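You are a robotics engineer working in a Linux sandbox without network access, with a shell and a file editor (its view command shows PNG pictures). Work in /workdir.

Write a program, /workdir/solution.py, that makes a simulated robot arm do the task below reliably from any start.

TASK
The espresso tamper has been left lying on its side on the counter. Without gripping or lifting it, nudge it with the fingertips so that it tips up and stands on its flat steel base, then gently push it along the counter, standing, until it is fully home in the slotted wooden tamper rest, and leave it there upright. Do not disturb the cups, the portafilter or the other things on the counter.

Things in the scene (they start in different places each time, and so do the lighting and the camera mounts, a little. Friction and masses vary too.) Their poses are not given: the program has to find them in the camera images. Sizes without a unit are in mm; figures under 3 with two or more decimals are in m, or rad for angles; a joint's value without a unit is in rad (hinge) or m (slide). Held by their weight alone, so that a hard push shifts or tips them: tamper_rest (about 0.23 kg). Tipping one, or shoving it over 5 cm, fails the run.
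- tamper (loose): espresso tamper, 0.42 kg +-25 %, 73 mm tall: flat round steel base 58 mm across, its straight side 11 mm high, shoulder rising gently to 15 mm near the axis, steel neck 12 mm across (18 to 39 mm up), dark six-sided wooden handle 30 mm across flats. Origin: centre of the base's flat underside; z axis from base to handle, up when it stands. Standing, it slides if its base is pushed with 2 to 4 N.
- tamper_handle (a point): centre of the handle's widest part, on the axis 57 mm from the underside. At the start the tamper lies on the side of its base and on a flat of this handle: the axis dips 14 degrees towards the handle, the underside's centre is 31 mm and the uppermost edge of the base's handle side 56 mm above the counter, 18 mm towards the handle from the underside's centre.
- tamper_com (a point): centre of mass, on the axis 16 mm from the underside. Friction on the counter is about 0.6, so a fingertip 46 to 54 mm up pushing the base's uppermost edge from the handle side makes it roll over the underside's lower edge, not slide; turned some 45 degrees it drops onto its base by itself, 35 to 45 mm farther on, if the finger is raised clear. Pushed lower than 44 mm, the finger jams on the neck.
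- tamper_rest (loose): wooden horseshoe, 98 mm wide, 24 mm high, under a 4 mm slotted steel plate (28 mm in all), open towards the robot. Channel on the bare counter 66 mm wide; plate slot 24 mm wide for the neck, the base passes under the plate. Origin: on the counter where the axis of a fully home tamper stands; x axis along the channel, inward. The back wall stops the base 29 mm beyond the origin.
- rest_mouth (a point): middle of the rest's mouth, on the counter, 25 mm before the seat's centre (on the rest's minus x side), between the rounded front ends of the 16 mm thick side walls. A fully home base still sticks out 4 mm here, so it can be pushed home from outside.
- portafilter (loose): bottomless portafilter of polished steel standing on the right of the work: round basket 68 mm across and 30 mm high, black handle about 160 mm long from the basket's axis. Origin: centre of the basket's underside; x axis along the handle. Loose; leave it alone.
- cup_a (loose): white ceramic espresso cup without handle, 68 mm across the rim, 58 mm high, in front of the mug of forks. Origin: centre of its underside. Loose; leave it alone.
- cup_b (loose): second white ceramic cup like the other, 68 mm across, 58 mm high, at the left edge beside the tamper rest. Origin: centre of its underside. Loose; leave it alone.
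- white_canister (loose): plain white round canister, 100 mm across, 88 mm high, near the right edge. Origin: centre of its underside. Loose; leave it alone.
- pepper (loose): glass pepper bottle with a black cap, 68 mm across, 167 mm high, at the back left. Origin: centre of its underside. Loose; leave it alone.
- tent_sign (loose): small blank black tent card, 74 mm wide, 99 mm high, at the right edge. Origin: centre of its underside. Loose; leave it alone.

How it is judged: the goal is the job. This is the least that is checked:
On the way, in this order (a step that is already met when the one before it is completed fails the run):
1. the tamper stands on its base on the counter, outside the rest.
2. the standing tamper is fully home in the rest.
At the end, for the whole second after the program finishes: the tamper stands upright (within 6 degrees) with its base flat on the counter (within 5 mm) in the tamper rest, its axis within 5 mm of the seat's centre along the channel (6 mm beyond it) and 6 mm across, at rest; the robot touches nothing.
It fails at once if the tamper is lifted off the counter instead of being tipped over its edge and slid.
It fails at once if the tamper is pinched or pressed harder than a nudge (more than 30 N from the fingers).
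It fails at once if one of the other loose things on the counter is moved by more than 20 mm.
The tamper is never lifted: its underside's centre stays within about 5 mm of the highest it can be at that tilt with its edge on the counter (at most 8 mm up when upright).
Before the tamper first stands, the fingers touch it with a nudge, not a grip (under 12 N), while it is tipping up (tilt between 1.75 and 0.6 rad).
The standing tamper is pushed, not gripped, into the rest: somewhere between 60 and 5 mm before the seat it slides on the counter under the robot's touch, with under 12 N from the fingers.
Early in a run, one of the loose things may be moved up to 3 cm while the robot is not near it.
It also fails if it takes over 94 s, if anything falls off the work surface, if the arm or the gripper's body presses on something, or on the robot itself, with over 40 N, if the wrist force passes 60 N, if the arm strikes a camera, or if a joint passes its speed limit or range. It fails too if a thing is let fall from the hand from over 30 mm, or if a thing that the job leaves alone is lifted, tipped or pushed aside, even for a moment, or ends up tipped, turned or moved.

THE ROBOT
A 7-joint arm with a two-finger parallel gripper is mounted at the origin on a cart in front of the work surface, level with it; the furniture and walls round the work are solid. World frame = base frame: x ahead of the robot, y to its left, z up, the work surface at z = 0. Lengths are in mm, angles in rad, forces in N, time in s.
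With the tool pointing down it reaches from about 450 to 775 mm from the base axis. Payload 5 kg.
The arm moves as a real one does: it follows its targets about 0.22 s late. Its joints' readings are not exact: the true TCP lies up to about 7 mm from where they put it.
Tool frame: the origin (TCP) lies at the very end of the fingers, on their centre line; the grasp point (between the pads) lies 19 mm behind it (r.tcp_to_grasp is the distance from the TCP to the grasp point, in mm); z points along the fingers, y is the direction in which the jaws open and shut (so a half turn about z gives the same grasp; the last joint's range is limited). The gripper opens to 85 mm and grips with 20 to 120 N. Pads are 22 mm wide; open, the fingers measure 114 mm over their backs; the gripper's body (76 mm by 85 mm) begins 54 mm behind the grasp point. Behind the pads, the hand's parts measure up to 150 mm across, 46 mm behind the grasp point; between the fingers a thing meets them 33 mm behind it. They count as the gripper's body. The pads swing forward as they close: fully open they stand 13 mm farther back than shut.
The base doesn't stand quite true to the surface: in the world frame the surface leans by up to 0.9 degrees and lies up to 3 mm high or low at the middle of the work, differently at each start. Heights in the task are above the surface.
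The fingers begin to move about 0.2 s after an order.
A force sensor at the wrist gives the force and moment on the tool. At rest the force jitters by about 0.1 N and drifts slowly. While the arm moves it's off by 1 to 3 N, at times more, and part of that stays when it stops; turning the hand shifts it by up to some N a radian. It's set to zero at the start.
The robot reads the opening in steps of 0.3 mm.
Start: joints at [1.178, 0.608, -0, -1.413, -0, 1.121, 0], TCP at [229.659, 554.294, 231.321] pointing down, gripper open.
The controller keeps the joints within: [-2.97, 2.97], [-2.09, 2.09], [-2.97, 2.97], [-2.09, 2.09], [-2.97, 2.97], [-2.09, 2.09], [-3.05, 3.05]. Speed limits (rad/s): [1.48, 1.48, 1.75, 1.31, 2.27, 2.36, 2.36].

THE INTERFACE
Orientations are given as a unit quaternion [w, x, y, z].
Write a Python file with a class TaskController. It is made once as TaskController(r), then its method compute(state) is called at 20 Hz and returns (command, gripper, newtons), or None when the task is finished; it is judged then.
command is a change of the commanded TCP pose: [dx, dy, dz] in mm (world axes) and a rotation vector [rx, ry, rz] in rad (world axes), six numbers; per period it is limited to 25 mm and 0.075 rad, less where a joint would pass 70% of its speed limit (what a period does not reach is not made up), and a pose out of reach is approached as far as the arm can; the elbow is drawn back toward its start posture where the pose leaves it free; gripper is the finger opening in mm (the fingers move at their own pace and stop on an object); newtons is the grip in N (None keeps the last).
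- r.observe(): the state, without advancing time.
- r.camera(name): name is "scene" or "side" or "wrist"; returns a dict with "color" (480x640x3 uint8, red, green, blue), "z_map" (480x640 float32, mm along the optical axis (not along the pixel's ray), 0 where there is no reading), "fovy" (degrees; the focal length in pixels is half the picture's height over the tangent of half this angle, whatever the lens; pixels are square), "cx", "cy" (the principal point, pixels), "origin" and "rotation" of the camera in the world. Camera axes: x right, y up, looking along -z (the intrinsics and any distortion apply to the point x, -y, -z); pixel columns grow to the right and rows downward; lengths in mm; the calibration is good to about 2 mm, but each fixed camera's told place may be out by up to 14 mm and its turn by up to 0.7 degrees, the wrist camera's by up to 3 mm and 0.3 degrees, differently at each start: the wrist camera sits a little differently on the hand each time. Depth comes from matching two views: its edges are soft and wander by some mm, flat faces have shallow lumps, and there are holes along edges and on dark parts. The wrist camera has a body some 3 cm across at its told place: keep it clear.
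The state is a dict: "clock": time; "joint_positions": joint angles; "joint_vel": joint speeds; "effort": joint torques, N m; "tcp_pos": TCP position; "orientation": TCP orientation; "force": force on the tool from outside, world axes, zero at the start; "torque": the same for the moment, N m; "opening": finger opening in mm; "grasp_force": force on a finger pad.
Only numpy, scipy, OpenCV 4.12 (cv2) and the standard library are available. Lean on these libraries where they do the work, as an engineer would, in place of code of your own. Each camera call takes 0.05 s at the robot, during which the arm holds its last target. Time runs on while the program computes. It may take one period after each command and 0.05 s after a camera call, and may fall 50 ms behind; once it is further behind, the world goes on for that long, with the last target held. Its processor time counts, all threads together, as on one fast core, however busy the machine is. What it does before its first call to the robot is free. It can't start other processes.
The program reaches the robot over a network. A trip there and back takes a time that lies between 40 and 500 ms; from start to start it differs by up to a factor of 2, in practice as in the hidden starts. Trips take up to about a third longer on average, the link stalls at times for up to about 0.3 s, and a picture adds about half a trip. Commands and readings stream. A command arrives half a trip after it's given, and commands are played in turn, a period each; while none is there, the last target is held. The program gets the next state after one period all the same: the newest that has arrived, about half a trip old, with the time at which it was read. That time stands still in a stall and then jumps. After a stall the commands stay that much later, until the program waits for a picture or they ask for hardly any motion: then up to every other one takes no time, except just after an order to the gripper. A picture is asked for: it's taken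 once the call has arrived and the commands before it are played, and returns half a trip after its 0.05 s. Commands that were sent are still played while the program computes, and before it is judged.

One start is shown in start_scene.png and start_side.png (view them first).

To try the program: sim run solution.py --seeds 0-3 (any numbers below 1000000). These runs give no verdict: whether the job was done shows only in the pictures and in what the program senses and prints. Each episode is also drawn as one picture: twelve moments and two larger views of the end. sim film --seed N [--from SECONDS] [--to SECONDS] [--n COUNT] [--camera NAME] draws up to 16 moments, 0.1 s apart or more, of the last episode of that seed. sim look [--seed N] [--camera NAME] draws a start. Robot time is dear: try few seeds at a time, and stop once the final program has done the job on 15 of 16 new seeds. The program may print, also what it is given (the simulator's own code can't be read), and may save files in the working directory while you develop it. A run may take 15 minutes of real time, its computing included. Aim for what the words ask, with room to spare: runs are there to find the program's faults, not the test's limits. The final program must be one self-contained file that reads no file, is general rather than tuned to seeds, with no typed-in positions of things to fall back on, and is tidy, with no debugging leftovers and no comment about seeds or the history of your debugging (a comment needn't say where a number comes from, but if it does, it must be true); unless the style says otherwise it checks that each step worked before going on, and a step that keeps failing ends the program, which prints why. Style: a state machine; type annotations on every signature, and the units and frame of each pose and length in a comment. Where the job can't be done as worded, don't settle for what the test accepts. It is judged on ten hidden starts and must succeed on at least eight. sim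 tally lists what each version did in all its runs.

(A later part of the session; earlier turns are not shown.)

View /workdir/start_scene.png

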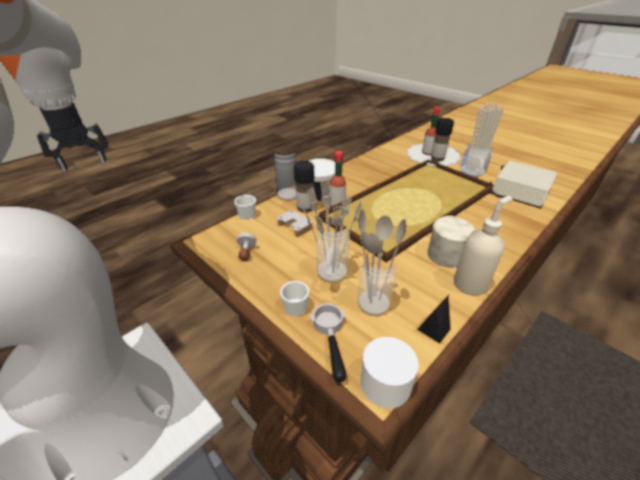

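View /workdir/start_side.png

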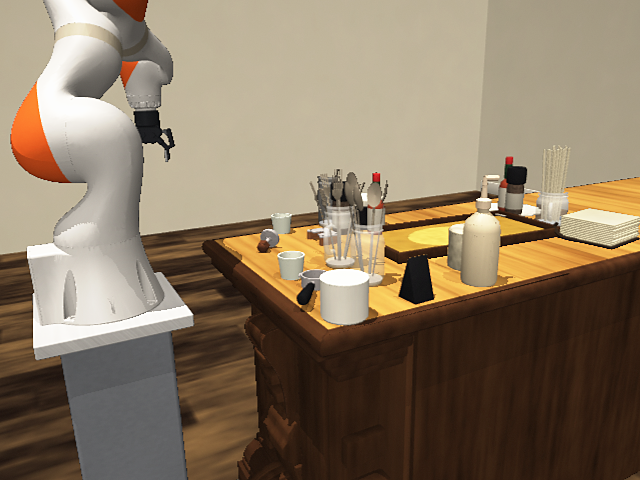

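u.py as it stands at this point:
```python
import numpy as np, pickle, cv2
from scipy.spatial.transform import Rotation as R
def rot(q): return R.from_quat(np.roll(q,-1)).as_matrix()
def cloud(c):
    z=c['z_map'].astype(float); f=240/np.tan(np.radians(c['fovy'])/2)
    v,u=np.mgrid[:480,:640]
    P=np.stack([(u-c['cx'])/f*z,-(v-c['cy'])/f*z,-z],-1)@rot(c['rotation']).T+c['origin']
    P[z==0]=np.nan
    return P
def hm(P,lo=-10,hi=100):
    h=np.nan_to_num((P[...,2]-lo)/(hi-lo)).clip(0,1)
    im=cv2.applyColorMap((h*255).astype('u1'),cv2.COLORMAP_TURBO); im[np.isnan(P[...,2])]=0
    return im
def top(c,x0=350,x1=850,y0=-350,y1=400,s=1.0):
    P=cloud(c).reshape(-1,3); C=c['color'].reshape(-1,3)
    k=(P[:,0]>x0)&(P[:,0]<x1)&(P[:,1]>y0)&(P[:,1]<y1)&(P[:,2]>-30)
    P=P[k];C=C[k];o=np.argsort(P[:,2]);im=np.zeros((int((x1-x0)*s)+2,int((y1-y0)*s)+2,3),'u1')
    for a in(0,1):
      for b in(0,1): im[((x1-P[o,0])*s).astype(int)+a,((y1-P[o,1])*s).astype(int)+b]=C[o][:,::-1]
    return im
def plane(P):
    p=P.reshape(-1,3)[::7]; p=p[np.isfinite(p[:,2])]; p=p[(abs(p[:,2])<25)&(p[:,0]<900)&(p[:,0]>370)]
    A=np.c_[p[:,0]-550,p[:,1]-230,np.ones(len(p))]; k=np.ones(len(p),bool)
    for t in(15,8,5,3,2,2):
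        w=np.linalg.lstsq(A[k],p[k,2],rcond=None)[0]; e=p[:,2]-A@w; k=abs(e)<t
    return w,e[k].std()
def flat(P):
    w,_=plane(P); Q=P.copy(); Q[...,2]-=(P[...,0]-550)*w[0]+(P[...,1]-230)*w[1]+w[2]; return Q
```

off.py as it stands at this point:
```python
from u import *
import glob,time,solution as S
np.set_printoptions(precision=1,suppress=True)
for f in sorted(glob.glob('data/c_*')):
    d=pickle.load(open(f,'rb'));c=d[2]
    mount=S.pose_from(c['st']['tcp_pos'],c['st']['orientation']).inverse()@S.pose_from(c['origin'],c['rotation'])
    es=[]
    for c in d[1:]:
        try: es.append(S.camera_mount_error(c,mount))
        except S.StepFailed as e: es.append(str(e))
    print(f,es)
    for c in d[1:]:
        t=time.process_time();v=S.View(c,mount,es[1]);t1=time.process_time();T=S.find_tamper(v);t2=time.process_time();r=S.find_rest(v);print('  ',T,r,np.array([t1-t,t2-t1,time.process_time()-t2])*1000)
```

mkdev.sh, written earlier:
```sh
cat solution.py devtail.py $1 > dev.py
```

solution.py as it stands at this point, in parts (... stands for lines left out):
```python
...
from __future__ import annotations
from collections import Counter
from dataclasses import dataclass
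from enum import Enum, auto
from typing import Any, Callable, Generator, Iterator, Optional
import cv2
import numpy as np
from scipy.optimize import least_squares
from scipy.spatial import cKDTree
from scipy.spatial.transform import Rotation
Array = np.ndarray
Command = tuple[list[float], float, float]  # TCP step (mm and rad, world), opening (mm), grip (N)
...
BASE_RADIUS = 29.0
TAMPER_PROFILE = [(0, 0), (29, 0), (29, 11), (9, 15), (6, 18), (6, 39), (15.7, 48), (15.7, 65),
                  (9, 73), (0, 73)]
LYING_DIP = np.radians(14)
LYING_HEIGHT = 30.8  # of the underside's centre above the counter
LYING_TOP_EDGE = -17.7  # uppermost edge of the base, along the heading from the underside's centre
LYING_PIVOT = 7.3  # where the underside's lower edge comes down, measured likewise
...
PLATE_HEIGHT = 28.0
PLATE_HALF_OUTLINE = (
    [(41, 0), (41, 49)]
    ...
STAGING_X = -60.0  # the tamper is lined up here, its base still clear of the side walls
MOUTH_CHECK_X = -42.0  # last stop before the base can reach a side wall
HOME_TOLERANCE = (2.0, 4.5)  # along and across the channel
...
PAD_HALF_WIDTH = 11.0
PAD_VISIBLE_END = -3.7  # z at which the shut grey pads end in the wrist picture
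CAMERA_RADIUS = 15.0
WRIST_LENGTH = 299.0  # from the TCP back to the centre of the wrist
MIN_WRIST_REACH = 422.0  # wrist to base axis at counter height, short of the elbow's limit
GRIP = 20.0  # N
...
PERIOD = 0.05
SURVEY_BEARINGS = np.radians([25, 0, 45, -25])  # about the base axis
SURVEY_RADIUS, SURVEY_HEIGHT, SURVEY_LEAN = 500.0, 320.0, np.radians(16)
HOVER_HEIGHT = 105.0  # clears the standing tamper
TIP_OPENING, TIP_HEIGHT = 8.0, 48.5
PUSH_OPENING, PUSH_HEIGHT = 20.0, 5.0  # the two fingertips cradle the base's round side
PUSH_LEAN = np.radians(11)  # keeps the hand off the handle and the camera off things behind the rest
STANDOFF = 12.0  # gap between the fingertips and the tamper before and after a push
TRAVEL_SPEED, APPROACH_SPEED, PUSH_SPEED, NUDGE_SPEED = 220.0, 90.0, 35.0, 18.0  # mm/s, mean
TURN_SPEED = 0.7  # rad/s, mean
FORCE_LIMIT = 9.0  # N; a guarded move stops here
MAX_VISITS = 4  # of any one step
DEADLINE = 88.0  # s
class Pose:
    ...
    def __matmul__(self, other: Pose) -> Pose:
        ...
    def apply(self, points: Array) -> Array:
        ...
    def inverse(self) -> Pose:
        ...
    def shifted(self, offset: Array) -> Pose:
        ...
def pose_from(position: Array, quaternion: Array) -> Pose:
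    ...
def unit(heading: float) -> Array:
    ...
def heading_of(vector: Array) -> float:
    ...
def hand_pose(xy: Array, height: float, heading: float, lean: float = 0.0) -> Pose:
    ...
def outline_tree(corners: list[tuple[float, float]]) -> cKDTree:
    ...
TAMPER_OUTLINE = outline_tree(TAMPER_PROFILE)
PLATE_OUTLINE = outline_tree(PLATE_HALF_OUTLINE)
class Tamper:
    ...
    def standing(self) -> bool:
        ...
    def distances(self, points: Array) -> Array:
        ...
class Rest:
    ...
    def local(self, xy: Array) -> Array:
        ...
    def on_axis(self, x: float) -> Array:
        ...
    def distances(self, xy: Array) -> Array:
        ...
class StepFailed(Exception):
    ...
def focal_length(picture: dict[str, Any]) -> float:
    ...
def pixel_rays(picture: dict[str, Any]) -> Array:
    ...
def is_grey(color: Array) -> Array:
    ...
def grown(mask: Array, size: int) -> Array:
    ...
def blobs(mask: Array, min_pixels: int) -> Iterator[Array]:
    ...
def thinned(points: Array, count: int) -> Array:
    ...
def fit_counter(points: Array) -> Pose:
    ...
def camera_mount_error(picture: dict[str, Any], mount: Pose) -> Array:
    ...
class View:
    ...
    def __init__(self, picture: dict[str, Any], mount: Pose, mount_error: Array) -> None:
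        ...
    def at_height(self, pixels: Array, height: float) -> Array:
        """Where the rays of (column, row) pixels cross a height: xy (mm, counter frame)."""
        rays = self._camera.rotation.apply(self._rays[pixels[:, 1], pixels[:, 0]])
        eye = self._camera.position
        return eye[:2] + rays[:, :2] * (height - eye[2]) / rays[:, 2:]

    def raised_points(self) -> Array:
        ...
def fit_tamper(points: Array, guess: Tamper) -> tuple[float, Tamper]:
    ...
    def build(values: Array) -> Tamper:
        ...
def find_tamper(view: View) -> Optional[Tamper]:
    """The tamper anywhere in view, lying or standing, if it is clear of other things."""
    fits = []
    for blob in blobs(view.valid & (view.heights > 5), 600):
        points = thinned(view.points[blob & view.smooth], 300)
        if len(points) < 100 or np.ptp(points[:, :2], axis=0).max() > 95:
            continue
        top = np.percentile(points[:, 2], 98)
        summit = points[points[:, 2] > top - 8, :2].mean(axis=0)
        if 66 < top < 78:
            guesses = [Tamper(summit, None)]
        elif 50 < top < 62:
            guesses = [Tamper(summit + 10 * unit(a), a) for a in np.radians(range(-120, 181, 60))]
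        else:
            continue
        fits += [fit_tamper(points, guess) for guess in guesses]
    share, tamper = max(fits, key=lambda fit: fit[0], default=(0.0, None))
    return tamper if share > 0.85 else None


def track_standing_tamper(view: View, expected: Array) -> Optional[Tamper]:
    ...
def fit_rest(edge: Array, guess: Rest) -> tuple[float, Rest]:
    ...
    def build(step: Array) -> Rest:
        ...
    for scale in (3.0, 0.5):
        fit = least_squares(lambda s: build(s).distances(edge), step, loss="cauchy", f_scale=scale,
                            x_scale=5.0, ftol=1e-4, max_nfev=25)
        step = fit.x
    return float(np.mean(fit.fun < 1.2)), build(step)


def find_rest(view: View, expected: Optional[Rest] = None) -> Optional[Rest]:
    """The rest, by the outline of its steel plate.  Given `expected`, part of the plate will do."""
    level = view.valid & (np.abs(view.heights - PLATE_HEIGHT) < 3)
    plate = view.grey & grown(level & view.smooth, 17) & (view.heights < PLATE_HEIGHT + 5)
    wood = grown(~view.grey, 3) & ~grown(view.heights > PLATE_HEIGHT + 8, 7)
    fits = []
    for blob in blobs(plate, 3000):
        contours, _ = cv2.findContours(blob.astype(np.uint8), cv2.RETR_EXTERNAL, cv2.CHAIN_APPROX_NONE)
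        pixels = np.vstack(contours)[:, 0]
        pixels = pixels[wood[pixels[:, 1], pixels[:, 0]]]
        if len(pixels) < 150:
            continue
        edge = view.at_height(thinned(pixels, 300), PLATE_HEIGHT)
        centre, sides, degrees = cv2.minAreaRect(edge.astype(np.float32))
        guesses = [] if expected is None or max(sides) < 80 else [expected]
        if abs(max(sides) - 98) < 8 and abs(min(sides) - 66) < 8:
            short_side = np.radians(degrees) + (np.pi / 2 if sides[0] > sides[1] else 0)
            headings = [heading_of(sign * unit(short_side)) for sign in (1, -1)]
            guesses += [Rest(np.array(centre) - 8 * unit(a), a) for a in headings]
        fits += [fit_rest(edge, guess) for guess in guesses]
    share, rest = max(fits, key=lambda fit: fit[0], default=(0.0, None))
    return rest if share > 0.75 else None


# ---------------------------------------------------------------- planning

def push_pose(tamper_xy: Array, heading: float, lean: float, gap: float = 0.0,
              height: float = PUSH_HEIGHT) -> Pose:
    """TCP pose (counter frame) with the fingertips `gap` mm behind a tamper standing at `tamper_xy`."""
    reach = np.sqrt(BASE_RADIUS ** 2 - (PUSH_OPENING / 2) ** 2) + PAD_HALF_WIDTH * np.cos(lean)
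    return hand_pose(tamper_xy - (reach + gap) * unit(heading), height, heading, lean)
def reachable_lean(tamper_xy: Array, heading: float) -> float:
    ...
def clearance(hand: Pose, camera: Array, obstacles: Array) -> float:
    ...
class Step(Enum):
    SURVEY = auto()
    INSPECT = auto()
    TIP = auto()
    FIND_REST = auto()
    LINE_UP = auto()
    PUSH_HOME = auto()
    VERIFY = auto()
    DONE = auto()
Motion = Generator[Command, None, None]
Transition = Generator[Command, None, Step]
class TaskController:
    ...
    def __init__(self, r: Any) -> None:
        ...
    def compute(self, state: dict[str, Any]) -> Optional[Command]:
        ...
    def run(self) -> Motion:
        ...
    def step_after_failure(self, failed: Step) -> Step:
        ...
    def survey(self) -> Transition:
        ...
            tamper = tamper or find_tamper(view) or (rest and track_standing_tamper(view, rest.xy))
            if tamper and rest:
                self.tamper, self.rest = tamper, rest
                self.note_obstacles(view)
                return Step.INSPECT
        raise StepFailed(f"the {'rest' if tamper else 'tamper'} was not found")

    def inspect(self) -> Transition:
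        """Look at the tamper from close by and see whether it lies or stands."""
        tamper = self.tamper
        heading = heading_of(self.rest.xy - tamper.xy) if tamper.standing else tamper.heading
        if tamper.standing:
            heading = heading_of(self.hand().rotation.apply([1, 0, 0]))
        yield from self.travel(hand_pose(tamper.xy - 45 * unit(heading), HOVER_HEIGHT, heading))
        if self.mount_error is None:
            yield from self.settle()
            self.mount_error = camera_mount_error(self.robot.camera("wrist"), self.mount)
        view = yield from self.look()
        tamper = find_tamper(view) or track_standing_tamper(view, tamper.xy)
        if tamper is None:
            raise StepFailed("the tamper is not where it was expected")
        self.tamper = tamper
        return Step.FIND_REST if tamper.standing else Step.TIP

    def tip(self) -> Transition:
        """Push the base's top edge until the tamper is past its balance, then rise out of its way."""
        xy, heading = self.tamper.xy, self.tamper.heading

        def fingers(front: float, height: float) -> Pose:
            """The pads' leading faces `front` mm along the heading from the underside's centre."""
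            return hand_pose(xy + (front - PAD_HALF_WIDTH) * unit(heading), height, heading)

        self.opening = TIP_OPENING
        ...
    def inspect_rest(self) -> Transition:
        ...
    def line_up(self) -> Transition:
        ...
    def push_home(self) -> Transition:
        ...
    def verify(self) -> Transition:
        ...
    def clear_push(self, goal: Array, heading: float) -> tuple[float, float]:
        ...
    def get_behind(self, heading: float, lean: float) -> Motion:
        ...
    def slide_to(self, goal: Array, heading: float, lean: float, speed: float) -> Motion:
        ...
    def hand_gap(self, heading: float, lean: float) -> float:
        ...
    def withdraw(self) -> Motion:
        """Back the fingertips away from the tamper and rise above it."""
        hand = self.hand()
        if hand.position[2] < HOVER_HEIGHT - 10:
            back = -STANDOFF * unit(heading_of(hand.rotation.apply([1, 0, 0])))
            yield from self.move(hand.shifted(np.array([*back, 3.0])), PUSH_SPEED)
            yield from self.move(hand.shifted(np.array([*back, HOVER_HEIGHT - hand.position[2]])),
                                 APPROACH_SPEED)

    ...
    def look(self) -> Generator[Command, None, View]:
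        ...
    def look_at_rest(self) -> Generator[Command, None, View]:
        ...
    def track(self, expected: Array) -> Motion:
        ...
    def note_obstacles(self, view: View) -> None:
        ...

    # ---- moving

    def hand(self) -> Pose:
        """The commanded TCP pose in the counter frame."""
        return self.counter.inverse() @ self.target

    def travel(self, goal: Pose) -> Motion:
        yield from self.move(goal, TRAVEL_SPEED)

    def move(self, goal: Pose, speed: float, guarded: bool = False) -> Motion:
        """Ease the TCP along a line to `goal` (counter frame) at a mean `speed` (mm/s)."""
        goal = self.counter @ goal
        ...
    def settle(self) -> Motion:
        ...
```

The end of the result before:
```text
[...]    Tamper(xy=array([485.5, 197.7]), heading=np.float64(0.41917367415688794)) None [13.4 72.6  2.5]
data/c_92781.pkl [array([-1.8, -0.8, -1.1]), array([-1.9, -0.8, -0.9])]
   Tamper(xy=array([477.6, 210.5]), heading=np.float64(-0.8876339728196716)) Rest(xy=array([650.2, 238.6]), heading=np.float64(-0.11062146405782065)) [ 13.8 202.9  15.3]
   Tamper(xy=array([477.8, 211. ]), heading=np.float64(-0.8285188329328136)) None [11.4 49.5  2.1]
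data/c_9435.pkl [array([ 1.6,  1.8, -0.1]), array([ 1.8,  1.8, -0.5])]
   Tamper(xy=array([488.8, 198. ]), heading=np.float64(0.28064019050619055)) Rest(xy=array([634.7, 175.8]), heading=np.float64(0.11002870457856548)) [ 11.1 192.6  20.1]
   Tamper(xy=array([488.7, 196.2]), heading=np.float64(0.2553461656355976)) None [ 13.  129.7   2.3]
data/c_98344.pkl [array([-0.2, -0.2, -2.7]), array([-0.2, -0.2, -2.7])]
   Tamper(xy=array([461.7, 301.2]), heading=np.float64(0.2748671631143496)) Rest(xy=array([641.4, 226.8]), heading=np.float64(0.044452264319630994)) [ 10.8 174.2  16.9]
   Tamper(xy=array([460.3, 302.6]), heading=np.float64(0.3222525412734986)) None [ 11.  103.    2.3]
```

```bash
cd /workdir; python3 - <<'E'
s=open('solution.py').read()
s=s.replace("""        if len(points) < 100 or np.ptp(points[:, :2], axis=0).max() > 95:
""","""        cut_off = blob[[0, -1]].any() or blob[:, [0, -1]].any()
        if cut_off or len(points) < 100 or np.ptp(points[:, :2], axis=0).max() > 95:
""")
open('solution.py','w').write(s)
E
cat > touch.py <<'E'
_U=TaskController
class TaskController(_U):
    def tip(s):
        xy=(s.tamper.xy+s.rest.xy)/2+[0,0]
        s.opening=PUSH_OPENING
        for lean in (PUSH_LEAN,):
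            yield from s.travel(hand_pose(xy,HOVER_HEIGHT,0,lean))
            yield from s.move(hand_pose(xy,18,0,lean),90)
            c0=s.counter; yield from s.look(); print('plane shift',s.counter.apply(np.r_[xy,0])-c0.apply(np.r_[xy,0]))
            f0=None
            for h in np.arange(6,-6,-.7):
                yield from s.move(hand_pose(xy,h,0,lean),30)
                F=[]
                for i in range(14):
                    yield [0]*6,s.opening,20
                    F.append(s.state['force'])
                F=np.mean(F[-4:],0); f0=F if f0 is None else f0
                print(round(h,1),s.counter.inverse().apply(s.state['tcp_pos'])[2].round(2),F-f0)
                if (F-f0)[2]>3: break
        yield from s.move(hand_pose(xy,30,0,lean),60)
        return Step.DONE
E
sh mkdev.sh touch.py; sim run dev.py --seeds 0-1
```

```text
seed 0: ran (19.94 s, 0.1 s of it while the program computed)
  peaks (forces smoothed over 0.04 s; joint_speed as a share of its limit): {'wrist_N': 12.11, 'joint_speed': 0.36}
  printed:
    TAG 82054
    survey 0.3-4.8 Fmax 3.6 q4 -1.91 T [495.8 284.5] 26 R [644.2 192.2] -13.6 loc [-165.9   54.9] 
    inspect 4.8-7.3 Fmax 3.2 q4 -1.92 T [505.5 297.5] 23 R [644.2 192.2] -13.6 loc [-159.5   69.8] [ 1.9 -1.   0.1]
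    plane shift [-0.  -0.  -0.1]
    6.0 6.04 [0. 0. 0.]
    5.3 5.27 [ 0.2 -0.   0.1]
    4.6 4.6 [0.3 0.1 0.2]
    3.9 3.89 [0.3 0.1 0.2]
    3.2 3.2 [0.2 0.  0.3]
    2.5 2.49 [0.4 0.  0.1]
    1.8 1.8 [0.2 0.2 0.3]
    1.1 1.35 [-3.5 -1.3 11.3]
    tip 7.3-18.5 Fmax 12.3 q4 -1.76 T [505.5 297.5] 23 R [644.2 192.2] -13.6 loc [-159.5   69.8] 
    Done: the tamper stands -159.5 mm along and +69.8 mm across from the seat.
seed 1: ran (18.06 s, 0.24 s of it while the program computed)
  peaks (forces smoothed over 0.04 s; joint_speed as a share of its limit): {'wrist_N': 8.31, 'joint_speed': 0.44}
  printed:
    TAG 9435
    survey 0.5-3.1 Fmax 3.9 q4 -1.88 T [497.  217.1] 15 R [632.  176.5] 6.2 loc [-129.8   55. ] 
    inspect 3.1-5.3 Fmax 4.0 q4 -1.89 T [488.7 195.9] 14 R [632.  176.5] 6.2 loc [-140.3   34.7] [ 1.6  1.8 -0.5]
    plane shift [ 0.  -0.  -0.3]
    6.0 6.08 [0. 0. 0.]
    5.3 5.32 [ 0.2 -0.1  0. ]
    4.6 4.63 [ 0.3 -0.1 -0.1]
    3.9 3.89 [ 0.2 -0.3  0. ]
    3.2 3.2 [ 0.1 -0.2  0.1]
    2.5 2.5 [ 0.2 -0.1  0.1]
    1.8 1.85 [0.2 0.  0. ]
    1.1 1.29 [-2.2 -0.7  7.5]
    tip 5.3-16.6 Fmax 8.6 q4 -1.83 T [488.7 195.9] 14 R [632.  176.5] 6.2 loc [-140.3   34.7] 
    Done: the tamper stands -140.3 mm along and +34.7 mm across from the seat.
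seed 0 drawn, picture: /workdir/pics/film_16_0.png
seed 1 drawn, picture: /workdir/pics/film_16_1.png
2 run
```

```bash
cd /workdir; cat > show.py <<'E'
from u import *
import sys,solution as S
np.set_printoptions(precision=1,suppress=True)
def load(tag):
    d=pickle.load(open(f'data/r_{tag}.pkl','rb'));m=S.Pose(d['mount'][0],R.from_quat(d['mount'][1]));return d,m
if __name__=='__main__':
  ims=[]
  for tag in sys.argv[1:]:
    d,m=load(tag)
    for p in d['pics'][1:]:
        im=p['color'][...,::-1].copy();cv2.putText(im,f"{tag} {p['t']:.1f}",(5,25),0,.8,(255,255,0),2);ims.append(cv2.resize(im,(480,360),interpolation=cv2.INTER_AREA))
  while len(ims)%4: ims.append(ims[0]*0)
  cv2.imwrite('v.png',np.vstack([np.hstack(ims[i:i+4]) for i in range(0,len(ims),4)]))
E
python3 show.py 82054 9435; python3 -c "
from show import *
for t in (82054,9435):
  d,m=load(t)
  for p in d['pics'][1:4]:
    v=S.View(p,m,d['err']);print(p['t'],S.find_tamper(v),S.find_rest(v))
"
```

View /workdir/v.png

```text
2.9 Tamper(xy=array([497.1, 286.2]), heading=np.float64(0.44586701094771003)) None
4.85 None Rest(xy=array([646.1, 193.2]), heading=np.float64(-0.23704847985508917))
7.2667 Tamper(xy=array([505.7, 297.6]), heading=np.float64(0.403562817528091)) None
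3.0917 Tamper(xy=array([499. , 216.1]), heading=np.float64(0.25456494992846646)) Rest(xy=array([634. , 175.5]), heading=np.float64(0.10845283687260579))
5.2667 Tamper(xy=array([488.8, 195.9]), heading=np.float64(0.2509821497927476)) None
5.2667 Tamper(xy=array([488.7, 195.9]), heading=np.float64(0.2502905660814491)) None
```

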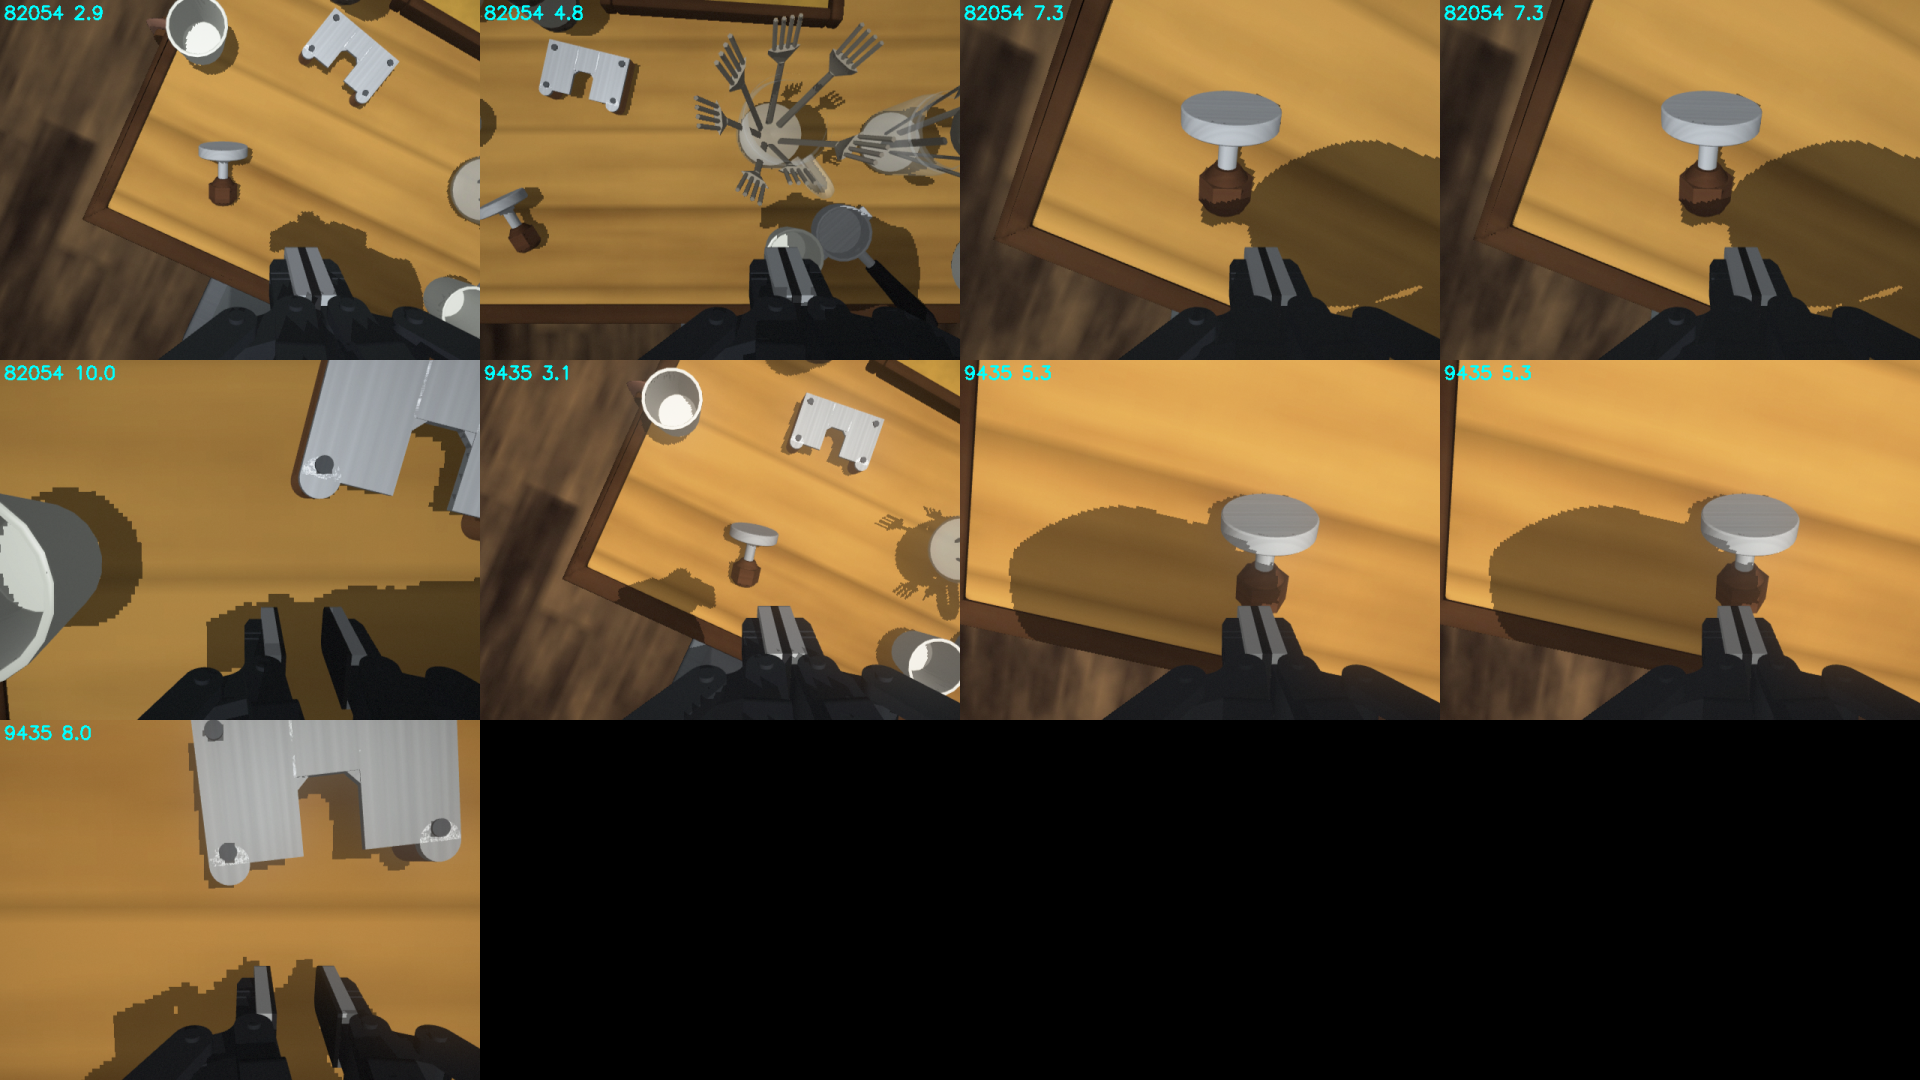

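```bash
cd /workdir; python3 - <<'E'
s=open('solution.py').read()
a=s.index('def find_rest');b=s.index('# ---------------------------------------------------------------- planning')
s=s[:a]+'''def find_rest(view: View, expected: Optional[Rest] = None) -> Optional[Rest]:
    """The rest, by the outline of its steel plate.  Given `expected`, part of the plate will do."""
    level = view.smooth & view.grey & (np.abs(view.heights - PLATE_HEIGHT) < 2.5)
    steel = cv2.morphologyEx(view.grey.astype(np.uint8), cv2.MORPH_OPEN, np.ones((3, 3), np.uint8)) > 0
    rim = steel & grown(~steel, 3) & view.valid & ~grown(view.heights > PLATE_HEIGHT + 8, 7)
    fits = []
    for blob in blobs(grown(level, 3), 2500):
        pixels = np.argwhere(rim & grown(blob, 17))
        if len(pixels) < 150:
            continue
        edge = view.at_height(thinned(pixels, 300), PLATE_HEIGHT)
        centre, sides, degrees = cv2.minAreaRect(view.points[blob & level, :2].astype(np.float32))
        guesses = [] if expected is None or max(sides) < 80 else [expected]
        if abs(max(sides) - 94) < 10 and abs(min(sides) - 62) < 10:
            short_side = np.radians(degrees) + (np.pi / 2 if sides[0] > sides[1] else 0)
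            headings = [heading_of(sign * unit(short_side)) for sign in (1, -1)]
            guesses += [Rest(np.array(centre) - 8 * unit(a), a) for a in headings]
        fits += [fit_rest(edge, guess) for guess in guesses]
    share, rest = max(fits, key=lambda fit: fit[0], default=(0.0, None))
    return rest if share > 0.7 else None


'''+s[b:]
s=s.replace("(column, row) pixels","(row, column) pixels").replace("self._rays[pixels[:, 1], pixels[:, 0]]","self._rays[pixels[:, 0], pixels[:, 1]]")
a=s.index('    def inspect(self)');b=s.index('    def tip(')
s=s[:a]+'''    def inspect(self) -> Transition:
        """Look at the tamper from close by: it stands, or it lies still for two looks in a row."""
        for _ in range(4):
            before = self.tamper
            heading = self.hand_heading() if before.standing else before.heading
            yield from self.travel(hand_pose(before.xy - 50 * unit(heading), HOVER_HEIGHT, heading))
            if self.mount_error is None:
                yield from self.settle()
                self.mount_error = camera_mount_error(self.robot.camera("wrist"), self.mount)
            view = yield from self.look()
            tamper = find_tamper(view) or track_standing_tamper(view, before.xy)
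            if tamper is None:
                raise StepFailed("the tamper is not where it was expected")
            self.tamper = tamper
            if tamper.standing:
                return Step.FIND_REST
            if not before.standing and np.linalg.norm(tamper.xy - before.xy) < 4:
                return Step.TIP
        raise StepFailed("the tamper does not keep still")

'''+s[b:]
s=s.replace("unit(heading_of(hand.rotation.apply([1, 0, 0])))","unit(self.hand_heading())")
s=s.replace('''    def travel(self''','''    def hand_heading(self) -> float:
        return heading_of(self.hand().rotation.apply([1, 0, 0]))

    def travel(self''')
open('solution.py','w').write(s)
E
OMP_NUM_THREADS=1 python3 off.py | grep Rest; python3 -c "
from show import *
for t in (82054,9435):
  d,m=load(t);r=None
  for p in d['pics'][1:]:
    v=S.View(p,m,d['err']);q=S.find_rest(v,r);r=r or q;print(p['t'],q)
"; sh mkdev.sh; sim run dev.py --seeds 0-1
```

```text
   Tamper(xy=array([476.7, 208.7]), heading=np.float64(-0.7504790591986757)) Rest(xy=array([666.9, 233.3]), heading=np.float64(-0.17454846347317765)) [ 20.3 109.9  15.1]
   Tamper(xy=array([487. , 263.7]), heading=np.float64(-0.8107376003318201)) Rest(xy=array([643.9, 224.8]), heading=np.float64(-0.20959990230464073)) [ 15.  122.8  20.3]
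   Tamper(xy=array([516.3, 231.6]), heading=np.float64(-0.24296969424395404)) Rest(xy=array([636.6, 252.7]), heading=np.float64(0.1420530773547472)) [ 18.5 143.5  29.5]
   Tamper(xy=array([477.6, 213.3]), heading=np.float64(-0.2748584180561122)) Rest(xy=array([654.1, 242.8]), heading=np.float64(0.15433316566776636)) [ 12.3 131.4  18.5]
   Tamper(xy=array([480.9, 305.2]), heading=np.float64(0.7486658883699872)) Rest(xy=array([652.9, 197.5]), heading=np.float64(0.13581465594641662)) [ 10.8 124.6  16.5]
   Tamper(xy=array([503.2, 208.1]), heading=np.float64(0.4198887561103027)) Rest(xy=array([631. , 251.5]), heading=np.float64(-0.11872936677906802)) [ 13.3 109.2  20. ]
   Tamper(xy=array([477.6, 210.5]), heading=np.float64(-0.8876339728196716)) Rest(xy=array([650.2, 238.6]), heading=np.float64(-0.11189587082914856)) [ 11.5 117.9  17.3]
   Tamper(xy=array([488.8, 198. ]), heading=np.float64(0.28064019050619055)) Rest(xy=array([634.7, 175.8]), heading=np.float64(0.11026713332765907)) [ 11.5 159.3  25.8]
   Tamper(xy=array([461.7, 301.2]), heading=np.float64(0.2748671631143496)) Rest(xy=array([641.5, 226.8]), heading=np.float64(0.04405839594028496)) [ 11.8 111.3  19.5]
2.9 Rest(xy=array([644.5, 197.2]), heading=np.float64(-0.2389408705935699))
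4.85 Rest(xy=array([646.1, 193.1]), heading=np.float64(-0.2372607330281045))
7.2667 None
7.2667 None
9.975 None
3.0917 Rest(xy=array([634. , 175.4]), heading=np.float64(0.1073366566521025))
5.2667 None
5.2667 None
8.0 Rest(xy=array([633.5, 173.8]), heading=np.float64(0.10967484831661466))
seed 0: ran (55.6 s, 0.29 s of it while the program computed)
  peaks (forces smoothed over 0.04 s; joint_speed as a share of its limit): {'wrist_N': 6.39, 'joint_speed': 0.46}
  printed:
    TAG 82054
    survey 0.3-2.9 Fmax 3.2 q4 -1.88 T [495.8 284.5] 26 R [643.2 195.5] -13.7 loc [-164.3   51.6] 
    inspect 2.9-6.1 Fmax 2.6 q4 -1.88 T [505.2 297.9] 23 R [643.2 195.5] -13.7 loc [-158.3   66.8] [ 1.9 -1.   0.3]
    tip 6.1-13.0 Fmax 4.3 q4 -1.73 T [538.5 312.4] None R [643.2 195.5] -13.7 loc [-129.4   88.7] 
    inspect 13.0-13.9 Fmax 2.5 q4 -1.61 T [538.4 311. ] None R [643.2 195.5] -13.7 loc [-129.2   87.4] [ 1.9 -1.   0.3]
    inspect_rest 13.9-15.6 Fmax 2.4 q4 -1.72 T [538.6 310.3] None R [644.6 196.4] -13.8 loc [-130.1   85.3] 
       track [-1.4  1.1] loc [-131.7   86.1] R [644.6 196.4] -13.8 h 19.5
       track [-0.1  2. ] loc [-59.7   2.8] R [643.5 195.6] -14.0 h 4.4
    line_up 15.6-25.1 Fmax 7.0 q4 -1.72 T [586.3 212.7] None R [643.5 195.6] -14.0 loc [-59.7   2.8] 
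    inspect_rest 25.1-26.6 Fmax 2.6 q4 -1.72 T [586.8 214. ] None R [644.6 196.5] -13.7 loc [-60.3   3.3] 
       track [-0.9 -0.9] loc [-61.    2.2] R [644.6 196.5] -13.7 h 18.3
       track [-1.3  1.1] loc [-43.1   2. ] R [643.9 195.3] -13.9 h 5.0
       track [-1.5  0.6] loc [-2.1  0.7] R [644.3 194.7] -13.8 h 5.1
       track [-1.5  1. ] loc [-1.7  0.6] R [644.3 194.8] -13.8 h 5.0
       track [-1.4  1. ] loc [-1.6  0.7] R [644.4 194.7] -13.7 h 5.0
    push_home 26.6-37.2 Fmax 4.5 q4 -1.73 T [643.  195.7] None R [644.4 194.7] -13.7 loc [-1.6  0.7] 
    verify 37.2-38.1 Fmax 2.3 q4 -1.72 T [642.6 197.2] None R [644.8 196.4] -13.8 loc [-2.3  0.2] 
    inspect_rest 38.1-38.9 Fmax 0.8 q4 -1.72 T [642.4 197.3] None R [644.8 196.4] -13.8 loc [-2.6  0.3] 
       track [ 0.3 -1.3] loc [-1.9  0.6] R [644.4 195. ] -13.8 h 18.4
       track [-1.4  0.7] loc [-1.6  0.7] R [644.3 194.6] -13.8 h 5.0
       track [-1.3  1. ] loc [-1.6  0.6] R [644.4 194.7] -13.7 h 5.0
       track [-1.3  1.1] loc [-1.4  0.7] R [644.3 194.7] -13.7 h 5.0
    push_home 38.9-45.1 Fmax 3.8 q4 -1.72 T [643.1 195.7] None R [644.3 194.7] -13.7 loc [-1.4  0.7] 
    verify 45.1-46.1 Fmax 2.7 q4 -1.72 T [642.8 197.3] None R [644.7 196.4] -13.7 loc [-2.1  0.4] 
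    inspect_rest 46.1-46.9 Fmax 0.5 q4 -1.72 T [642.5 197. ] None R [644.8 196.3] -13.7 loc [-2.4  0.1] 
       track [ 0.3 -1.1] loc [-1.7  0.5] R [644.3 195. ] -13.8 h 18.3
       track [-1.2  0.5] loc [-1.4  0.5] R [644.3 194.6] -13.8 h 5.1
       track [-1.2  1. ] loc [-1.5  0.6] R [644.4 194.6] -13.8 h 5.0
       track [-1.4  0.8] loc [-1.4  0.4] R [644.3 194.7] -13.8 h 5.0
    push_home 46.9-53.1 Fmax 3.5 q4 -1.72 T [643.  195.4] None R [644.3 194.7] -13.8 loc [-1.4  0.4] 
    verify 53.1-54.0 Fmax 2.6 q4 -1.72 T [642.8 197.1] None R [644.8 196.4] -13.8 loc [-2.   0.3] 
    Giving up at FIND_REST: it had no effect.
seed 1: ran (59.02 s, 0.42 s of it while the program computed)
  peaks (forces smoothed over 0.04 s; joint_speed as a share of its limit): {'wrist_N': 3.99, 'joint_speed': 0.59}
  printed:
    TAG 9435
    survey 0.5-3.1 Fmax 3.9 q4 -1.88 T [497.  217.1] 15 R [632.  176.5] 6.2 loc [-129.9   54.9] 
    inspect 3.1-6.8 Fmax 3.5 q4 -1.89 T [488.9 195.9] 15 R [632.  176.5] 6.2 loc [-140.2   34.7] [ 1.6  1.8 -0.3]
    tip 6.8-13.9 Fmax 2.0 q4 -1.89 T [524.  205.2] None R [632.  176.5] 6.2 loc [-104.3   40.2] 
    inspect 13.9-14.9 Fmax 2.3 q4 -1.78 T [522.4 209.2] None R [632.  176.5] 6.2 loc [-105.5   44.3] [ 1.6  1.8 -0.3]
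    inspect_rest 14.9-16.4 Fmax 2.3 q4 -1.83 T [522.9 208.8] None R [634.1 174.1] 6.4 loc [-106.6   46.8] 
       track [-1.8  1.3] loc [-108.3   48.3] R [634.1 174.1] 6.4 h 18.7
       track [-0.4  1.1] loc [-59.1   1. ] R [632.9 174.1] 6.3 h 4.8
    line_up 16.4-24.8 Fmax 4.7 q4 -1.83 T [574.1 168.6] None R [632.9 174.1] 6.3 loc [-59.1   1. ] 
    inspect_rest 24.8-26.4 Fmax 2.3 q4 -1.83 T [574.8 168.8] None R [634.1 173.9] 6.4 loc [-59.5   1.4] 
       track [-0.7 -0.4] loc [-60.2   1.1] R [634.1 173.9] 6.4 h 18.3
       track [-1.   0.7] loc [-42.1   1.1] R [633.3 173.5] 6.2 h 5.1
       track [-1.1  0.4] loc [-1.3  0.9] R [633.6 173.2] 6.3 h 5.2
       track [-1.1  0.7] loc [-1.   0.8] R [633.7 173.1] 6.4 h 5.0
       track [-1.2  0.6] loc [-1.2  0.7] R [633.7 173.1] 6.3 h 5.0
    push_home 26.4-36.9 Fmax 3.8 q4 -1.85 T [632.5 173.7] None R [633.7 173.1] 6.3 loc [-1.2  0.7] 
    VERIFY failed at 39.1 s: the arm did not reach its target.
    INSPECT failed at 41.5 s: the arm did not reach its target.
    survey 41.5-43.4 Fmax 3.4 q4 -1.87 T [632.8 175.4] None R [634.1 175.3] 6.2 loc [-1.2  0.2] 
    inspect 43.4-45.7 Fmax 3.4 q4 -1.87 T [632.8 173.7] None R [634.1 175.3] 6.2 loc [-1.5 -1.4] [ 1.6  1.8 -0.3]
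    inspect_rest 45.7-47.2 Fmax 2.2 q4 -1.82 T [632.3 174.3] None R [634.1 173.9] 6.4 loc [-1.8  0.6] 
       track [ 0.1 -0.5] loc [-1.2  0.7] R [633.7 173.3] 6.3 h 18.4
    PUSH_HOME failed at 53.8 s: the arm did not reach its target.
    VERIFY failed at 57.5 s: the arm did not reach its target.
    Giving up at INSPECT: the arm did not reach its target.
seed 0 drawn, picture: /workdir/pics/film_18_0.png
seed 1 drawn, picture: /workdir/pics/film_18_1.png
2 run
```

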